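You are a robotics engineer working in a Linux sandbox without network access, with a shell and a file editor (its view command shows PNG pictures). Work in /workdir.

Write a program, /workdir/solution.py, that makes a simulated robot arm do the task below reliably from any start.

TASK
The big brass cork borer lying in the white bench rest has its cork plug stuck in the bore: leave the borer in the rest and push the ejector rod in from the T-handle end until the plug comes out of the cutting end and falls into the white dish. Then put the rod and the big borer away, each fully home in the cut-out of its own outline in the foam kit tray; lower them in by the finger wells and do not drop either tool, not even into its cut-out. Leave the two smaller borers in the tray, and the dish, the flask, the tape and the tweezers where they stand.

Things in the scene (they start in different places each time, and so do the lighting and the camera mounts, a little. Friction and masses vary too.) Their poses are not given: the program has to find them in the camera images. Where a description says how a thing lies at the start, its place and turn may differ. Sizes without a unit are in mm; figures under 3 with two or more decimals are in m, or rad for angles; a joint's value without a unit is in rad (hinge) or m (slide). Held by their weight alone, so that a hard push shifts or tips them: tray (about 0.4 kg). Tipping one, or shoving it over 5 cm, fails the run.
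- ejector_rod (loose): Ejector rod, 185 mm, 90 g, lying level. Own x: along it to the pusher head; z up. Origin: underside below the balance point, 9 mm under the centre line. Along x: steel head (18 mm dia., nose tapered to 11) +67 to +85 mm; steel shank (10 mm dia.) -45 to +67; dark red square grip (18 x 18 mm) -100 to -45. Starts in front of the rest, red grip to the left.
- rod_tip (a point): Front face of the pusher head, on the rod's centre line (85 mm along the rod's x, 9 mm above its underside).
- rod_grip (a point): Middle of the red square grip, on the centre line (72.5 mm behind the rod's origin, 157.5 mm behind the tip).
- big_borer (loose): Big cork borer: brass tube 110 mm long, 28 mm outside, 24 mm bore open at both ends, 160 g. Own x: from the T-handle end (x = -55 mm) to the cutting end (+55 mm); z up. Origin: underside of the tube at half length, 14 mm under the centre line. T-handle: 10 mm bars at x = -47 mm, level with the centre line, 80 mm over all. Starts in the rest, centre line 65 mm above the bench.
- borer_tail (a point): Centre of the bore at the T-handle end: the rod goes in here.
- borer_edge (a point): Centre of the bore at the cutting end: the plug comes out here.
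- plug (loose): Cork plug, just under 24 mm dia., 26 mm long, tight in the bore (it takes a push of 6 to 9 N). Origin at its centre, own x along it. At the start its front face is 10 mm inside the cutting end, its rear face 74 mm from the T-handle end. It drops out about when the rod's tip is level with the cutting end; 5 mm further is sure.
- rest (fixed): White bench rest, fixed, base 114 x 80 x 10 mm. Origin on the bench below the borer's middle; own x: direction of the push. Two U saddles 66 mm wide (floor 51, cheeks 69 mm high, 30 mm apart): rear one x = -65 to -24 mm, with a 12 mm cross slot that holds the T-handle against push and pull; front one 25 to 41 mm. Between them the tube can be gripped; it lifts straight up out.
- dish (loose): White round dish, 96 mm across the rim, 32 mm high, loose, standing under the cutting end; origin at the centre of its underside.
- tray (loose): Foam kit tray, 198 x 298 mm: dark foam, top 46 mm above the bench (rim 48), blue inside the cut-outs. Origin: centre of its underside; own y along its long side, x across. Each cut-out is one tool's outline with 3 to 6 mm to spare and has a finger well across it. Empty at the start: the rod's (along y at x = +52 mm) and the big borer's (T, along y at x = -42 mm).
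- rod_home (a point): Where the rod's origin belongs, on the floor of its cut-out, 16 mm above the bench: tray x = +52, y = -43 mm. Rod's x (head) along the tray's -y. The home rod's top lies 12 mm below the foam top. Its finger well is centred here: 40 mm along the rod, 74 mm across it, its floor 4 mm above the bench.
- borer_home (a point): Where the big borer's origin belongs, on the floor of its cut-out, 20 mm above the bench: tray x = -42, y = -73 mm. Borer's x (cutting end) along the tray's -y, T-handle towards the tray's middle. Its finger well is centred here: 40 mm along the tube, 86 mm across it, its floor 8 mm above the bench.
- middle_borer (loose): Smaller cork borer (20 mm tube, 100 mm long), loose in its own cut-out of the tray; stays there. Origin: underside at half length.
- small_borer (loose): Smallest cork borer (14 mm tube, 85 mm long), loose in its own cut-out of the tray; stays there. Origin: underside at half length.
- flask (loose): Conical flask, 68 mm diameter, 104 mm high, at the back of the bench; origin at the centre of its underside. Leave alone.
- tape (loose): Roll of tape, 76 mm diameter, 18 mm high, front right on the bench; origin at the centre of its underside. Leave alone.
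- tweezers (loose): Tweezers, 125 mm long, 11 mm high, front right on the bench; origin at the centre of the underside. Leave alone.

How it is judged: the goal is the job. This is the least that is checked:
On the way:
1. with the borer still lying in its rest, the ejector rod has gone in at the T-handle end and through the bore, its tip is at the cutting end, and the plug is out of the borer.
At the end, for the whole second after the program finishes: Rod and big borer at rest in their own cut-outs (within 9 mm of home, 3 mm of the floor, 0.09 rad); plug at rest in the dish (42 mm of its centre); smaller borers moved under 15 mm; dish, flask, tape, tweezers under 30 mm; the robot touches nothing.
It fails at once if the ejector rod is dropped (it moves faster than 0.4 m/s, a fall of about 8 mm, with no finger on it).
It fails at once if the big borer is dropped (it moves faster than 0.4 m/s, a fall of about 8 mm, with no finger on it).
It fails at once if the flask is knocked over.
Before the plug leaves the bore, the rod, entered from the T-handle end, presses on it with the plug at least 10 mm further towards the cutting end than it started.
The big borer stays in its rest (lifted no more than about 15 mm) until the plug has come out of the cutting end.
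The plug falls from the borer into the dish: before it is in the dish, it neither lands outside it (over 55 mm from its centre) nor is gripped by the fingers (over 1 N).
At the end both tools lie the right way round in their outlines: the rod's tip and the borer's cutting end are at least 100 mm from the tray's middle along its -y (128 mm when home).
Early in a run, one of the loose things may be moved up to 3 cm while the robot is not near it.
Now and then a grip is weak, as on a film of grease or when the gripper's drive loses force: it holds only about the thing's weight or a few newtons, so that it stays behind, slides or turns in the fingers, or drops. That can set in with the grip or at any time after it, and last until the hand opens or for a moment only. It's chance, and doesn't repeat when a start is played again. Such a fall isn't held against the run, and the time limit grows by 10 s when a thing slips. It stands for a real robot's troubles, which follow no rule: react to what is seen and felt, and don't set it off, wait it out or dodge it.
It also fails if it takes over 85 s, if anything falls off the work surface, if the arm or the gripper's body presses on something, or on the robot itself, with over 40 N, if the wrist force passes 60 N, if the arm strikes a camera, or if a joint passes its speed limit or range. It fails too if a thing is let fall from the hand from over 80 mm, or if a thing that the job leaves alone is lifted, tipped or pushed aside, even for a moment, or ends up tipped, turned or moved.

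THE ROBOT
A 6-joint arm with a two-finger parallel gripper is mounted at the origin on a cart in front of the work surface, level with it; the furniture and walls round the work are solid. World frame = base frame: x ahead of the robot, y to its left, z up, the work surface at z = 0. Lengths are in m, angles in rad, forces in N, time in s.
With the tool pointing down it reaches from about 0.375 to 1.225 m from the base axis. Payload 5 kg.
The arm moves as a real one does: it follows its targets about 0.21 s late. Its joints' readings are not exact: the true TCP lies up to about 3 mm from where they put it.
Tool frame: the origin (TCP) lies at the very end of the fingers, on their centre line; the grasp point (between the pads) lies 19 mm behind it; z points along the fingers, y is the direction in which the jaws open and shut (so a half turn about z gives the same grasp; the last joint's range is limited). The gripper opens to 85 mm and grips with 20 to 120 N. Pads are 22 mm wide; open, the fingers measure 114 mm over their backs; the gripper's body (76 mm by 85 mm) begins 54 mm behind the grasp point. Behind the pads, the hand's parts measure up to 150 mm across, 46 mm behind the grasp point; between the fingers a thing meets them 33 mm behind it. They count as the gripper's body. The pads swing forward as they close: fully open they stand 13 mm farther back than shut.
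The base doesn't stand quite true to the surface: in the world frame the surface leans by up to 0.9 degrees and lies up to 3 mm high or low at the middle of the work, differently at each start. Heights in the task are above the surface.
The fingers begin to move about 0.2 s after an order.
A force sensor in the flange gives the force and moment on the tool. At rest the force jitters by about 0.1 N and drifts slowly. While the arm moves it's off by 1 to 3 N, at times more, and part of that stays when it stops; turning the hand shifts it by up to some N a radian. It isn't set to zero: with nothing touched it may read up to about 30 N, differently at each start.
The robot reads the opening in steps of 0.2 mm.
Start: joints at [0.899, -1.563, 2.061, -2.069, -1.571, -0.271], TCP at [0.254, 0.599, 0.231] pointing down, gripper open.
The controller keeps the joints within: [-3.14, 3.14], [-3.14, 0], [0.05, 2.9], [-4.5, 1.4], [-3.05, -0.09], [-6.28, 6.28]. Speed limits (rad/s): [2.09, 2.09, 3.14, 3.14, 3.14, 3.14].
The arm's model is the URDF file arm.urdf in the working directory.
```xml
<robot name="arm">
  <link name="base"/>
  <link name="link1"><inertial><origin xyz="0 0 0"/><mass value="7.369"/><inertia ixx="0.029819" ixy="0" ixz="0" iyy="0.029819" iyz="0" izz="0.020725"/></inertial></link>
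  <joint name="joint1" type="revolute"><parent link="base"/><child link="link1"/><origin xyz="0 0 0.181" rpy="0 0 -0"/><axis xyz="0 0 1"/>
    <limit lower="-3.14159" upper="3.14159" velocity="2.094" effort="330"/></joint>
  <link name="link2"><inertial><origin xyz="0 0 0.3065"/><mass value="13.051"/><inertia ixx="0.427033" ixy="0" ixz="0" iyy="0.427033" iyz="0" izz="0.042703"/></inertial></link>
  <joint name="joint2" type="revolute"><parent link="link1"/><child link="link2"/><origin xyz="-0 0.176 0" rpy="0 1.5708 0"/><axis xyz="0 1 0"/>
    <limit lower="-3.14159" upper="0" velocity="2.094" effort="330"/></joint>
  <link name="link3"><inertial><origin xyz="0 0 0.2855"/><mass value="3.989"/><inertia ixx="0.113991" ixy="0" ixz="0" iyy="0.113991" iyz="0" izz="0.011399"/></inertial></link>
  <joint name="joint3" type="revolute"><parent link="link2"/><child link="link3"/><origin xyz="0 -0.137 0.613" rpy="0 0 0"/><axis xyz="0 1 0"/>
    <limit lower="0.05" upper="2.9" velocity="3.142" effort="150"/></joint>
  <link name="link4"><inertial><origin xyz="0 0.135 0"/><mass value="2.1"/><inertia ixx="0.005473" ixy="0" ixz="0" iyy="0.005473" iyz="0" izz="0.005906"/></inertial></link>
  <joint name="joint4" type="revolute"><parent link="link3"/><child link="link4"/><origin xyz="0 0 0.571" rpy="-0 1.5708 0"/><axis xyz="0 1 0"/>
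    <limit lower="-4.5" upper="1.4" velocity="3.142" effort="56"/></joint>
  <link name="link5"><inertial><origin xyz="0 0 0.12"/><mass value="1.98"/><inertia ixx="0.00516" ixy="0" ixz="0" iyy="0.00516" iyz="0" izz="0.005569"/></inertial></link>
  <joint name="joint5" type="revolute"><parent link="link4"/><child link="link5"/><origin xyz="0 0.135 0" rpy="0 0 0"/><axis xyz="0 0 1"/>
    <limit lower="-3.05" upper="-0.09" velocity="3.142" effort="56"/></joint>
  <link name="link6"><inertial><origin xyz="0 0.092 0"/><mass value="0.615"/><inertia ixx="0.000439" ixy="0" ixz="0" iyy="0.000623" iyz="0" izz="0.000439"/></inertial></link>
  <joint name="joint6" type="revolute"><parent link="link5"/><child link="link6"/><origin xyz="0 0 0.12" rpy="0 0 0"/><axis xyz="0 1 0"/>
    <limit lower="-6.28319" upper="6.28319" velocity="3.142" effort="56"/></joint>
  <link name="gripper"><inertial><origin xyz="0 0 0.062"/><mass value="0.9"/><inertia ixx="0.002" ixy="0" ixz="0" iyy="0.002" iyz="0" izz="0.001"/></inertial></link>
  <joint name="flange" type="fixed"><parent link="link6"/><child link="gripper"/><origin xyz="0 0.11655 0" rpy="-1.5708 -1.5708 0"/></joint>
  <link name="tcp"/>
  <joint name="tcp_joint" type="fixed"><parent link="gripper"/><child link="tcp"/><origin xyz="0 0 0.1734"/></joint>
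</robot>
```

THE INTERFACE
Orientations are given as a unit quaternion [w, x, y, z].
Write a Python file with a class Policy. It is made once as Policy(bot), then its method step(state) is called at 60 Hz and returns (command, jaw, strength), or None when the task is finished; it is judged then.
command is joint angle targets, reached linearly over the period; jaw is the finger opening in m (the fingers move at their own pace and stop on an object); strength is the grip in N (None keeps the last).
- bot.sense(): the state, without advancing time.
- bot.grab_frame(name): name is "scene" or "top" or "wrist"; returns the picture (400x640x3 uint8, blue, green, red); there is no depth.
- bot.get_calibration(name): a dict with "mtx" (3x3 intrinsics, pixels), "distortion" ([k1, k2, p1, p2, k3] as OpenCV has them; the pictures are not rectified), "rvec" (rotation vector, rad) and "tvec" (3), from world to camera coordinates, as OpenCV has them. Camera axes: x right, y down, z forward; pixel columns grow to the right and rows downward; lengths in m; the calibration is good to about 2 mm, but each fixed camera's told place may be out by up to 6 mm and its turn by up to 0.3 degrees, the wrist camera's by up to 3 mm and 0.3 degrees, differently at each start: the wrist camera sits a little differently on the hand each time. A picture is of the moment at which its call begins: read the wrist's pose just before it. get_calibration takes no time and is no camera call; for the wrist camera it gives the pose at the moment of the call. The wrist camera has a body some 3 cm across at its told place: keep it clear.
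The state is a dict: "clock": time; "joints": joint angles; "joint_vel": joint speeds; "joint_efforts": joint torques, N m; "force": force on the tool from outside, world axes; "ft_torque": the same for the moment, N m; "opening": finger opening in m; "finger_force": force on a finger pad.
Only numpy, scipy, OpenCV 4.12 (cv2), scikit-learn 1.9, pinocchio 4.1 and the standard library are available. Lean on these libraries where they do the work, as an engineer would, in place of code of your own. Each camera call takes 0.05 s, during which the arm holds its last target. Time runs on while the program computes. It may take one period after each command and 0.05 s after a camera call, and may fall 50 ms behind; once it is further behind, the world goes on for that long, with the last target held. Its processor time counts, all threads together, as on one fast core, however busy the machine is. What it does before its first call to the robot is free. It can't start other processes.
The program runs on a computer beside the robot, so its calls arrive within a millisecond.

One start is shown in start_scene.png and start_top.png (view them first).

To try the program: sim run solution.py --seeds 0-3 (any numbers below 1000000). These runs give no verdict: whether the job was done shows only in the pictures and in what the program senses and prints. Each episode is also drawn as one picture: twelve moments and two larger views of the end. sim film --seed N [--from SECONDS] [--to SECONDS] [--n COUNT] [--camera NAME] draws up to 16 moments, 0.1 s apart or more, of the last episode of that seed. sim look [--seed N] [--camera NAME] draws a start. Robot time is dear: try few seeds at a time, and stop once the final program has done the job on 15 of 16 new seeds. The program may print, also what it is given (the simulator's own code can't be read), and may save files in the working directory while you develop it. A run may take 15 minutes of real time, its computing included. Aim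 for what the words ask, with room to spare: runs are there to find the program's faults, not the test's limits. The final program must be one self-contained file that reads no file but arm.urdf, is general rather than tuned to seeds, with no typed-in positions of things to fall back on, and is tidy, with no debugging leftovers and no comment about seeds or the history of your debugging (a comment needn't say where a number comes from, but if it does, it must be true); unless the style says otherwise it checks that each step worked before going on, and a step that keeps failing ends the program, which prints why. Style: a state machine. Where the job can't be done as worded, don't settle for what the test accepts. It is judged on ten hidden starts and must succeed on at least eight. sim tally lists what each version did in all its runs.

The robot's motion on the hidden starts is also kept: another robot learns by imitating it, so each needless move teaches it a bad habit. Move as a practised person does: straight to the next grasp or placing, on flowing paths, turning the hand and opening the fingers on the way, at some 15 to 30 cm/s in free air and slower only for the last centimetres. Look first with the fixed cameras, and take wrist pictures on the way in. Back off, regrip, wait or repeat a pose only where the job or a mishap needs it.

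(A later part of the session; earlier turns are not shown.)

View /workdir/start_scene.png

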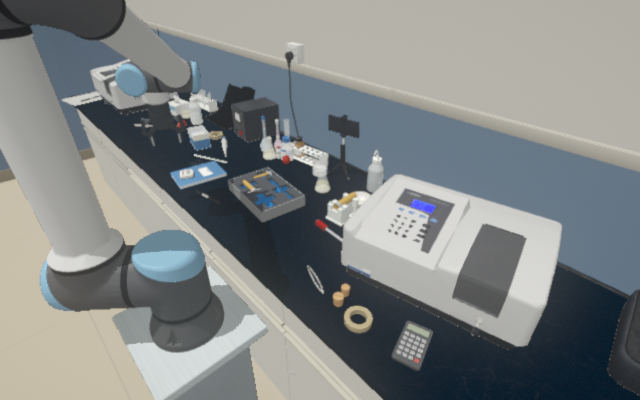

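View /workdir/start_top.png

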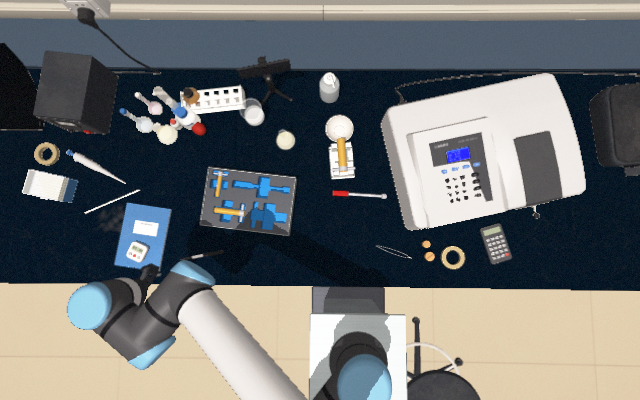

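```bash
cd /workdir; cat > /tmp/a.py <<'E'
import sys;sys.path.insert(0,'dev')
from common import *
from scipy.optimize import least_squares
from scipy.signal import lfilter
np.set_printoptions(precision=4,suppress=True,linewidth=200)
log,pics=pickle.load(open('data/survey.pkl','rb'))
t=np.array([l[0]['clock'] for l in log]);q=np.array([l[0]['joints'] for l in log]);qc=np.array([l[1] for l in log])
F=np.array([l[0]['force'] for l in log]);M=np.array([l[0]['ft_torque'] for l in log]);P=np.array([fk(x)[:3,3] for x in q])
i0,i1=np.searchsorted(t,[3,4.9]) 
tt=np.arange(t[0],t[-1],.001)
# command reaches its value at next state's clock
def sim(p,j):
    u=np.interp(tt-p[0],t[1:],qc[:-1,j]);y=u-u[0]
    for T in p[1:]:
        a=np.exp(-.001/abs(T));y=lfilter([1-a],[1,-a],y)
    return np.interp(t,tt,y+u[0])
for p0 in ([.1,.05],[.1,.05,.03]):
  sel=(t>3)&(t<4.9)|(t>8)&(t<11.2)|(t>22.5)&(t<26)
  r=least_squares(lambda p:np.concatenate([(sim(p,j)-q[:,j])[sel] for j in (0,2,5)]),p0);print(r.x,np.std(r.fun))
for i in range(0,len(t),12): print(round(t[i],2),P[i],F[i]-F[0],M[i]-M[0],log[i][0]['opening'],round(log[i][0]['finger_force'],1))
for i in np.where((t>26.6)&(t<27.2))[0]: print(round(t[i],2),P[i],log[i][2][2],F[i]-F[0],M[i]-M[0])
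n,st,c,im=pics[9];a=ortho(im,c,0.048,0.44,0.68,0.25,0.60,0.00025)
n,st,c,im=pics[6];b=ortho(im,c,0.048,0.44,0.68,0.25,0.60,0.00025)
cv2.imwrite('pics/w.png',np.vstack([a,b]))
E
python /tmp/a.py
```

View /workdir/pics/w.png

```text
[0.0647 0.1388] 0.00047902734977418475
[0.0161 0.1202 0.0671] 9.6332078508016e-05
0.0 [0.2536 0.5985 0.2313] [0. 0. 0.] [0. 0. 0.] 0.085481 0.0
0.3 [0.2539 0.5983 0.2313] [-0.5296 -0.2206  0.1631] [-0.0181  0.0269  0.0071] 0.085481 0.0
0.55 [0.2598 0.5945 0.2299] [-1.1163  0.6309 -0.7831] [0.0378 0.0795 0.0112] 0.085063 0.0
0.75 [0.2752 0.5848 0.2264] [-2.8583  0.0152  0.9634] [0.0638 0.1132 0.0071] 0.085063 0.0
1.0 [0.3111 0.5618 0.218 ] [-1.5113  1.1011 -0.8503] [0.0761 0.1346 0.0021] 0.085063 0.0
1.25 [0.3665 0.5267 0.2052] [-0.3969 -0.306  -0.1041] [-0.0611 -0.1487 -0.0081] 0.085063 0.0
1.45 [0.4115 0.4976 0.1948] [-2.0143 -1.02   -0.2486] [ 0.0806  0.0672 -0.0047] 0.085063 0.0
1.7 [0.4715 0.4587 0.1808] [-1.7491  0.2274 -0.3126] [0.0672 0.0162 0.0022] 0.085063 0.0
1.9 [0.5094 0.4338 0.172 ] [-1.0381 -0.2947 -0.1125] [ 0.0576 -0.0147  0.0001] 0.085063 0.0
2.15 [0.5423 0.4118 0.1642] [-2.5289  0.9889 -0.7782] [ 0.0869 -0.0223  0.0083] 0.085063 0.0
2.4 [0.5565 0.4023 0.1608] [-2.2072  0.3789 -0.827 ] [ 0.096  -0.0102  0.0081] 0.085063 0.0
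2.6 [0.5593 0.4005 0.1601] [-2.1671  0.1645 -0.1387] [0.1129 0.0129 0.0144] 0.085063 0.0
2.8 [0.5599 0.4001 0.16  ] [-1.9486  0.2609 -0.3986] [0.1015 0.0281 0.0027] 0.085063 0.0
3.05 [0.56 0.4  0.16] [-1.9825  0.2004 -0.3132] [0.1079 0.0199 0.0212] 0.085063 0.0
3.25 [0.56   0.3996 0.1594] [-1.9709  0.083   0.6196] [0.1203 0.0232 0.0139] 0.085063 0.0
3.45 [0.5601 0.397  0.1555] [-2.0734  0.6666  1.4731] [ 0.1068  0.0166 -0.0065] 0.085063 0.0
3.65 [0.5601 0.391  0.1464] [-1.3209  0.6533 -0.3723] [0.0488 0.0262 0.0031] 0.085063 0.0
3.85 [0.5601 0.3823 0.1334] [ 2.1782 -0.4965  0.7742] [-0.0461  0.035   0.0092] 0.085063 0.0
4.05 [0.5601 0.3731 0.1195] [ 2.7131 -1.1941  0.2755] [-0.1324  0.0727  0.0265] 0.085063 0.0
4.25 [0.56   0.3657 0.1084] [ 3.5685 -3.2569  0.8508] [-0.1884  0.1086  0.0636] 0.085063 0.0
4.45 [0.56   0.3616 0.1023] [ 3.9518 -2.6685 -0.6033] [-0.2142  0.1517  0.092 ] 0.085063 0.0
4.65 [0.56   0.3603 0.1005] [ 3.4316 -3.1129 -0.0941] [-0.2041  0.1886  0.1027] 0.085063 0.0
4.85 [0.56   0.3601 0.1001] [ 3.413  -3.5192 -0.0376] [-0.1991  0.1809  0.0903] 0.085063 0.0
5.1 [0.56 0.36 0.1 ] [ 3.2078 -3.2175 -0.1742] [-0.1765  0.1837  0.111 ] 0.085063 0.0
5.3 [0.56   0.3592 0.1002] [ 3.9562 -2.9701 -0.4393] [-0.1668  0.1776  0.0954] 0.085063 0.0
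5.55 [0.56  0.352 0.102] [ 3.526  -2.9011  1.0518] [-0.1968  0.2018  0.1178] 0.085063 0.0
5.75 [0.56   0.3408 0.1048] [ 3.8862 -4.1164  0.2272] [-0.128   0.2141  0.1304] 0.085063 0.0
5.95 [0.5602 0.3208 0.1098] [ 5.273  -4.5     0.6847] [-0.1495  0.2631  0.1493] 0.085063 0.0
6.2 [0.5603 0.2901 0.1176] [ 2.9403 -6.0123  0.3282] [-0.1507  0.3349  0.1915] 0.085063 0.0
6.4 [0.5603 0.2645 0.1239] [ 1.8977 -6.9557 -1.2094] [-0.1582  0.3889  0.2241] 0.085063 0.0
6.65 [0.5603 0.2332 0.1318] [ 2.6164 -9.1391 -0.4662] [-0.209   0.434   0.2328] 0.085063 0.0
6.85 [0.5602 0.2169 0.1358] [ 1.9613 -8.5522  0.8548] [-0.0908  0.448   0.274 ] 0.085063 0.0
7.05 [0.5601 0.2059 0.1385] [ 0.1477 -9.3263  0.5158] [-0.0863  0.4842  0.2864] 0.085063 0.0
7.3 [0.56   0.2009 0.1398] [ 0.2364 -8.8888 -0.651 ] [-0.0631  0.4568  0.2752] 0.085063 0.0
7.5 [0.56   0.2002 0.14  ] [ 0.4015 -8.9205 -0.3659] [-0.0453  0.4674  0.2545] 0.085063 0.0
7.7 [0.56 0.2  0.14] [ 0.4129 -8.5027 -0.4094] [-0.0426  0.4648  0.2897] 0.085063 0.0
7.95 [0.5602 0.1993 0.1399] [ 0.0118 -7.8752 -0.2679] [0.0232 0.4935 0.276 ] 0.085063 0.0
8.15 [0.5639 0.1877 0.1391] [-1.437  -8.3186 -0.1628] [0.074  0.511  0.2777] 0.085063 0.0
8.35 [0.5743 0.1553 0.1366] [-1.4254 -9.6879  0.6762] [0.015  0.4967 0.2808] 0.085063 0.0
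8.55 [0.5875 0.1132 0.1333] [ 0.1763 -9.5855 -0.5259] [-0.096   0.4546  0.2739] 0.085063 0.0
8.75 [0.5964 0.0832 0.131 ] [ 1.1772 -8.8908 -0.1429] [-0.1403  0.4236  0.279 ] 0.085063 0.0
8.95 [0.5993 0.0728 0.1302] [-1.3244 -9.3773 -0.2483] [-0.0767  0.4772  0.2782] 0.085063 0.0
9.15 [0.5999 0.0705 0.13  ] [-0.2986 -8.8091 -0.0919] [-0.0545  0.4789  0.2781] 0.085063 0.0
9.4 [0.6    0.0701 0.13  ] [-0.1365 -8.7292  0.0796] [-0.0312  0.4735  0.2758] 0.085063 0.0
9.6 [0.6002 0.0696 0.1298] [ 0.3562 -9.0677  0.8242] [-0.0447  0.4874  0.2798] 0.085063 0.0
9.8 [0.6015 0.0673 0.1285] [ 0.4391 -7.9873  0.493 ] [-0.0461  0.4632  0.265 ] 0.085063 0.0
10.0 [0.6046 0.0621 0.1255] [ 1.0999 -6.4904 -0.8164] [-0.1046  0.4549  0.2467] 0.085063 0.0
10.2 [0.6089 0.0545 0.1212] [ 1.6626 -5.8106 -1.0806] [-0.1479  0.4033  0.2188] 0.085063 0.0
10.4 [0.6135 0.0464 0.1165] [ 2.6949 -4.6777  0.6901] [-0.2003  0.2677  0.1693] 0.085063 0.0
10.6 [0.6172 0.04   0.1128] [ 4.1913 -4.9322  0.2778] [-0.2182  0.2202  0.1392] 0.085063 0.0
10.8 [0.6192 0.0364 0.1108] [ 2.7194 -4.4008  0.1368] [-0.2028  0.1774  0.1314] 0.085063 0.0
11.0 [0.6198 0.0353 0.1102] [ 3.8108 -3.0971 -0.7611] [-0.1802  0.1647  0.0964] 0.085063 0.0
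11.2 [0.62   0.0351 0.11  ] [ 2.9841 -3.0875 -0.5124] [-0.1845  0.1916  0.107 ] 0.085063 0.0
11.45 [0.62  0.035 0.11 ] [ 2.6852 -3.107  -0.4696] [-0.1957  0.1857  0.1183] 0.085063 0.0
11.65 [0.6195 0.0361 0.1098] [ 3.6296 -3.5594  0.7354] [-0.2123  0.1642  0.1085] 0.072732 0.0
11.9 [0.6145 0.046  0.108 ] [ 4.6044 -4.7297 -0.3073] [-0.1836  0.1876  0.1109] 0.040128000000000004 0.0
12.1 [0.607  0.061  0.1054] [ 3.979  -5.5543 -0.8212] [-0.2872  0.1944  0.1241] 0.039919 0.0
12.3 [0.5941 0.087  0.1007] [ 3.0953 -5.9195 -0.7504] [-0.242   0.2769  0.167 ] 0.039919 0.0
12.55 [0.5752 0.1245 0.0941] [ 2.5511 -6.1633  1.2243] [-0.2028  0.3533  0.2135] 0.039919 0.0
12.75 [0.5608 0.153  0.089 ] [-0.0857 -9.1167  1.2422] [-0.1145  0.4353  0.2421] 0.039919 0.0
13.0 [0.5452 0.1833 0.0835] [ 0.83   -9.4391  0.2577] [0.0102 0.4812 0.2488] 0.039919 0.0
13.2 [0.5387 0.1959 0.0813] [-0.1943 -9.1456  0.4416] [-0.0313  0.4883  0.2725] 0.039919 0.0
13.4 [0.5359 0.2013 0.0803] [-0.5517 -8.9804 -0.163 ] [-0.0199  0.5048  0.2663] 0.039919 0.0
13.6 [0.5352 0.2027 0.0801] [-0.3937 -9.3457 -0.1775] [-0.0408  0.4869  0.2687] 0.039919 0.0
13.8 [0.535  0.2029 0.08  ] [-0.2999 -9.6698 -0.0741] [-0.033   0.4661  0.2715] 0.039919 0.0
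14.05 [0.535  0.203  0.0797] [-0.5203 -8.9081  0.1364] [-0.0429  0.4661  0.2689] 0.039919 0.0
14.25 [0.5352 0.203  0.0736] [-0.1248 -9.0531  0.6965] [-0.0443  0.4853  0.2802] 0.039919 0.0
14.45 [0.5353 0.203  0.0565] [-0.638  -8.7248  0.0317] [-0.0377  0.4981  0.2773] 0.039919 0.0
14.65 [0.5352 0.203  0.0344] [-0.632  -9.22    0.0117] [-0.0096  0.4815  0.2726] 0.039919 0.0
14.85 [0.535  0.203  0.0188] [-0.7993 -9.08   -0.6273] [-0.0406  0.4755  0.2778] 0.039919 0.0
15.05 [0.535  0.203  0.0134] [-0.6999 -9.363   0.7095] [-0.0673  0.5041  0.2632] 0.039919 0.0
15.25 [0.535  0.203  0.0123] [-0.6668 -9.0171  0.7431] [-0.0529  0.4941  0.2623] 0.039919 0.0
15.5 [0.535 0.203 0.012] [-0.5205 -9.5229  0.3444] [-0.0315  0.4806  0.2684] 0.039919 0.0
15.7 [0.535  0.203  0.0107] [-0.1025 -8.7719  0.7244] [-0.0265  0.459   0.2772] 0.039919 0.0
15.9 [0.535  0.203  0.0067] [-0.3866 -8.6535 -0.0185] [-0.0155  0.4726  0.2884] 0.039919 0.0
16.1 [0.535  0.203  0.0046] [-0.041  -8.5964  0.4285] [-0.0109  0.4787  0.2664] 0.039919 0.0
16.3 [0.535  0.203  0.0041] [-0.3394 -9.0073  0.1599] [-0.0229  0.4737  0.2848] 0.039919 0.0
16.5 [0.535 0.203 0.004] [-0.5326 -8.7099  0.0932] [-0.0389  0.4833  0.2766] 0.031559000000000004 0.0
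16.7 [0.5354 0.203  0.0043] [-1.1798 -8.8653  6.3847] [-0.0468  0.6354  0.2736] 0.015466 98.8
16.9 [0.5354 0.203  0.0043] [-1.1363 -8.68    6.5967] [-0.0412  0.6312  0.2615] 0.015466 98.8
17.1 [0.5354 0.203  0.0043] [-1.1063 -8.6457  6.598 ] [-0.0511  0.6521  0.2572] 0.015466 98.8
17.35 [0.5354 0.203  0.0043] [-1.1244 -8.8894  6.3219] [-0.0316  0.6284  0.2793] 0.015466 98.8
17.55 [0.5349 0.203  0.0052] [-0.6741 -8.7839 -2.3063] [0.0329 0.4951 0.2757] 0.015466 97.9
17.75 [0.5349 0.203  0.0145] [-0.8842 -8.7429 -1.9979] [0.0549 0.485  0.2898] 0.015466 97.9
17.95 [0.5351 0.203  0.0338] [-0.659  -7.3673 -0.3815] [0.0464 0.4764 0.2714] 0.015466 97.9
18.15 [0.5352 0.203  0.0543] [-1.1158 -9.115  -1.5775] [0.037  0.4725 0.2747] 0.015466 97.9
18.35 [0.5352 0.203  0.066 ] [-0.2411 -9.3286 -0.9427] [0.031  0.4816 0.2843] 0.015466 97.9
18.55 [0.535  0.203  0.0692] [-0.3327 -8.8328 -0.7319] [0.0462 0.4662 0.2787] 0.015466 97.9
18.75 [0.5349 0.203  0.0698] [-0.5028 -8.9497 -1.455 ] [0.0332 0.5005 0.281 ] 0.015466 97.9
19.0 [0.5349 0.203  0.0699] [-0.5414 -9.4053 -1.4256] [0.0422 0.4748 0.2714] 0.015466 97.9
19.2 [0.5342 0.2019 0.0699] [-0.5394 -8.5524 -0.9142] [0.0711 0.4692 0.2781] 0.015466 97.9
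19.4 [0.5311 0.1973 0.07  ] [ 0.0371 -9.0145 -2.1635] [0.0749 0.4481 0.2738] 0.015466 97.9
19.6 [0.524  0.1869 0.07  ] [ 1.3323 -7.6768 -1.9286] [0.0634 0.4461 0.269 ] 0.015466 97.9
19.85 [0.5113 0.1681 0.07  ] [ 0.5781 -8.8932 -2.118 ] [0.024  0.4436 0.2562] 0.015466 97.9
20.05 [0.4975 0.1475 0.0701] [ 1.7795 -8.8035 -2.443 ] [-0.0271  0.427   0.2498] 0.015466 97.9
20.25 [0.4805 0.1221 0.0703] [ 1.8795 -6.8218  1.5281] [-0.3849  0.2972  0.186 ] 0.015466 98.2
20.45 [0.4624 0.0953 0.0704] [ 1.935  -5.2352  0.8527] [-0.4407  0.2367  0.1208] 0.015466 98.2
20.7 [0.4426 0.0666 0.0704] [ 4.9541 -5.2608  0.1195] [-0.454  -0.1022  0.0971] 0.015466 98.2
20.9 [0.4302 0.0482 0.0704] [  5.0331 -10.0175   0.3154] [-1.8703 -0.5083 -0.6788] 0.015466 98.6
21.1 [0.4205 0.0333 0.0707] [ 5.2143 -7.791   7.9128] [-1.5862 -1.3372 -0.6246] 0.015466 99.3
21.3 [0.4139 0.0245 0.0704] [-1.8451 -6.8677  5.7867] [-1.5216  0.8119 -0.6378] 0.015466 99.0
21.55 [0.4105 0.0208 0.0699] [ 3.1207 -2.287  -1.1983] [-0.1766  0.226   0.0735] 0.015466 98.1
21.75 [0.41   0.0202 0.0699] [ 3.8501 -1.9577 -1.4923] [-0.1567  0.2057  0.1056] 0.015466 98.1
21.95 [0.4099 0.0201 0.0699] [ 3.7741 -2.6355 -1.1511] [-0.1467  0.2082  0.0836] 0.015466 98.1
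22.3 [0.4099 0.0201 0.0699] [ 3.8749 -2.325  -1.0929] [-0.1663  0.2003  0.0903] 0.015466 98.1
22.5 [0.4106 0.0215 0.0699] [ 3.4066 -3.3158 -0.8131] [-0.2004  0.2343  0.0995] 0.015466 98.1
22.7 [0.4133 0.0273 0.0699] [ 2.0155 -3.694  -0.3282] [-0.2031  0.6942  0.1309] 0.015466 98.1
22.9 [0.4191 0.0398 0.0699] [ 3.2204 -3.3383  2.8611] [-0.1389 -0.2178  0.2155] 0.015466 98.6
23.1 [0.4281 0.0582 0.0702] [ 2.0014 -4.3341  0.7966] [-0.2739  0.142   0.1679] 0.015466 98.4
23.3 [0.4384 0.0808 0.0701] [ 2.9048 -7.0177  0.4757] [-0.1668  0.3705  0.2088] 0.015466 98.2
23.5 [0.4491 0.1039 0.0701] [ 1.4833 -6.1495 -2.2095] [-0.0948  0.4354  0.2292] 0.015466 98.2
23.7 [0.4584 0.1242 0.0701] [-0.5895 -8.1883 -0.9754] [-0.0168  0.4569  0.2393] 0.015466 98.2
23.9 [0.465  0.1388 0.07  ] [ 0.9854 -8.288  -1.3328] [0.0359 0.471  0.2514] 0.015466 98.2
24.1 [0.4685 0.1467 0.07  ] [ 0.1714 -8.4129 -0.9167] [0.0483 0.4566 0.2745] 0.015466 98.2
24.3 [0.4696 0.1493 0.0698] [ 0.1528 -9.5249 -0.9386] [0.0053 0.4844 0.2737] 0.015466 98.2
24.5 [0.47   0.1499 0.066 ] [-0.6447 -9.4099 -0.5347] [0.0087 0.5029 0.2716] 0.015466 98.2
24.7 [0.4702 0.15   0.0529] [-0.8425 -8.8209 -0.6683] [0.0284 0.4923 0.2796] 0.015466 98.2
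24.9 [0.4702 0.15   0.0341] [-0.2747 -8.539  -0.7338] [0.0159 0.4668 0.2727] 0.015466 98.1
25.1 [0.47   0.15   0.0193] [-0.455  -8.6788 -1.2814] [0.0232 0.4824 0.2803] 0.015466 98.1
25.3 [0.4699 0.15   0.0135] [-0.2065 -9.0623 -0.5554] [0.0466 0.4651 0.2715] 0.015466 98.1
25.5 [0.4699 0.15   0.0122] [ 0.1011 -8.6423 -0.4459] [0.0292 0.4601 0.2724] 0.015466 98.1
25.7 [0.4699 0.15   0.012 ] [-0.1057 -9.0981  0.0815] [0.0267 0.4664 0.2758] 0.015466 98.1
25.9 [0.4699 0.15   0.0112] [-0.1826 -8.727  -0.2723] [0.0102 0.4809 0.27  ] 0.015466 98.2
26.1 [0.4699 0.15   0.0098] [ 0.0626 -9.0908  0.4419] [0.0302 0.4784 0.2846] 0.015466 98.2
26.3 [0.4699 0.15   0.0082] [-0.0211 -8.8782 -1.2219] [0.0166 0.4832 0.2688] 0.015466 98.1
26.5 [0.4699 0.15   0.0066] [-0.5056 -9.0828 -0.2236] [0.0085 0.4799 0.2654] 0.015466 98.2
26.7 [0.4699 0.15   0.005 ] [-0.3764 -8.7566 -0.8529] [0.0145 0.4831 0.2676] 0.015466 98.1
26.9 [0.4705 0.15   0.004 ] [-3.0035 -9.1856 13.6476] [0.0236 1.2822 0.2359] 0.015466 100.1
27.1 [0.4704 0.15   0.004 ] [ 0.7962 -9.0797  2.4802] [-0.0259  0.3017  0.2825] 0.015466 98.7
27.3 [0.4702 0.15   0.0041] [ 0.6731 -9.0932  1.0581] [-0.0456  0.362   0.2925] 0.015466 98.5
27.5 [0.4701 0.15   0.0041] [ 0.5851 -8.8871  0.8455] [-0.0381  0.3695  0.2922] 0.015466 98.5
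27.7 [0.47  0.15  0.004] [ 0.0998 -9.0828 -0.0236] [-0.0491  0.4786  0.2692] 0.038665000000000005 0.0
27.9 [0.47  0.15  0.004] [-0.1743 -9.0194 -0.0081] [-0.044   0.4779  0.2566] 0.039919 0.0
26.62 [0.4699 0.15   0.0057] 0.00400000000000002 [-0.551  -9.1114 -0.8377] [0.0124 0.4954 0.2768]
26.63 [0.4699 0.15   0.0056] 0.0038666666666666866 [-0.4114 -8.8849 -0.9972] [0.0179 0.48   0.2669]
26.65 [0.4699 0.15   0.0054] 0.0037333333333333532 [-0.2491 -9.0911 -0.7783] [0.0179 0.4908 0.2621]
26.67 [0.4699 0.15   0.0053] 0.00360000000000002 [-0.1721 -8.8346 -0.7194] [0.0119 0.4918 0.2743]
26.68 [0.4699 0.15   0.0052] 0.0034666666666666865 [-0.5447 -8.8177 -0.7442] [0.0143 0.4875 0.273 ]
26.7 [0.4699 0.15   0.005 ] 0.003333333333333353 [-0.3764 -8.7566 -0.8529] [0.0145 0.4831 0.2676]
26.72 [0.4699 0.15   0.0049] 0.0032000000000000197 [-0.2619 -9.108  -0.8554] [0.0187 0.484  0.2678]
26.73 [0.4699 0.15   0.0048] 0.0030666666666666863 [-0.2854 -9.3942 -0.8107] [0.0071 0.4963 0.2649]
26.75 [0.4699 0.15   0.0046] 0.002933333333333353 [-0.0773 -9.4695 -0.8542] [0.0117 0.474  0.278 ]
26.77 [0.4699 0.15   0.0045] 0.0028000000000000195 [-0.009  -9.4984 -0.9295] [0.012  0.4849 0.2742]
26.78 [0.4699 0.15   0.0044] 0.002666666666666686 [-0.0146 -9.6822 -0.6722] [-0.0084  0.4731  0.2585]
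26.8 [0.4699 0.15   0.0042] 0.0025333333333333527 [-0.2329 -9.4615 -0.6445] [0.0086 0.4769 0.2747]
26.82 [0.4699 0.15   0.0041] 0.0024000000000000193 [-0.2172 -9.356  -0.3073] [-0.0237  0.4796  0.2736]
26.83 [0.47  0.15  0.004] 0.0039902978350123686 [-3.5851 -9.2476 11.8365] [-0.0218  1.3518  0.2387]
26.85 [0.4701 0.15   0.004 ] 0.0039902978350123686 [-3.7213 -9.0039 14.3504] [0.0079 1.3434 0.2278]
26.87 [0.4703 0.15   0.0039] 0.0039902978350123686 [-3.68   -8.938  15.7093] [0.027  1.3701 0.226 ]
26.88 [0.4704 0.15   0.004 ] 0.0039902978350123686 [-3.1798 -8.918  14.8038] [0.0502 1.3212 0.2479]
26.9 [0.4705 0.15   0.004 ] 0.0039902978350123686 [-3.0035 -9.1856 13.6476] [0.0236 1.2822 0.2359]
26.92 [0.4705 0.15   0.004 ] 0.0039902978350123686 [-2.6372 -8.9534 12.701 ] [0.0337 1.2311 0.2384]
26.93 [0.4705 0.15   0.004 ] 0.0039902978350123686 [-2.2524 -8.7378 11.7315] [0.0351 1.1815 0.2356]
26.95 [0.4705 0.15   0.004 ] 0.0039902978350123686 [-1.9275 -9.1854 10.1316] [0.0295 0.9698 0.2419]
26.97 [0.4705 0.15   0.004 ] 0.0039902978350123686 [-1.0114 -8.8609  8.2708] [0.0235 0.6834 0.2567]
26.98 [0.4705 0.15   0.004 ] 0.0039902978350123686 [-0.1451 -9.1456  6.1362] [0.0433 0.4014 0.2595]
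27.0 [0.4705 0.15   0.004 ] 0.0039902978350123686 [ 0.4131 -8.7081  4.726 ] [0.0258 0.2316 0.2501]
27.02 [0.4705 0.15   0.004 ] 0.0039902978350123686 [ 0.8891 -9.2769  4.2227] [0.0151 0.2554 0.2946]
27.03 [0.4705 0.15   0.004 ] 0.0039902978350123686 [ 0.68   -9.3051  4.0161] [-0.0084  0.2634  0.2879]
27.05 [0.4704 0.15   0.004 ] 0.0039902978350123686 [ 0.4217 -9.2284  3.3208] [-0.0098  0.2606  0.279 ]
27.07 [0.4704 0.15   0.004 ] 0.0039902978350123686 [ 0.6982 -9.2442  2.8869] [-0.0296  0.2766  0.2723]
27.08 [0.4704 0.15   0.004 ] 0.0039902978350123686 [ 0.6005 -9.3638  2.6548] [-0.0282  0.2817  0.281 ]
27.1 [0.4704 0.15   0.004 ] 0.0039902978350123686 [ 0.7962 -9.0797  2.4802] [-0.0259  0.3017  0.2825]
27.12 [0.4703 0.15   0.004 ] 0.0039902978350123686 [ 0.6501 -9.0071  1.9538] [-0.0418  0.3297  0.2835]
27.13 [0.4703 0.15   0.004 ] 0.0039902978350123686 [ 0.5186 -9.3255  2.0933] [-0.0304  0.337   0.2777]
27.15 [0.4703 0.15   0.0041] 0.0039902978350123686 [ 0.6125 -9.2858  2.0514] [-0.0417  0.3505  0.3071]
27.17 [0.4703 0.15   0.0041] 0.0039902978350123686 [ 0.3868 -9.1998  1.8134] [-0.0164  0.3385  0.2752]
27.18 [0.4702 0.15   0.0041] 0.0039902978350123686 [ 0.5292 -9.1835  1.8131] [-0.0309  0.3337  0.2773]
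```

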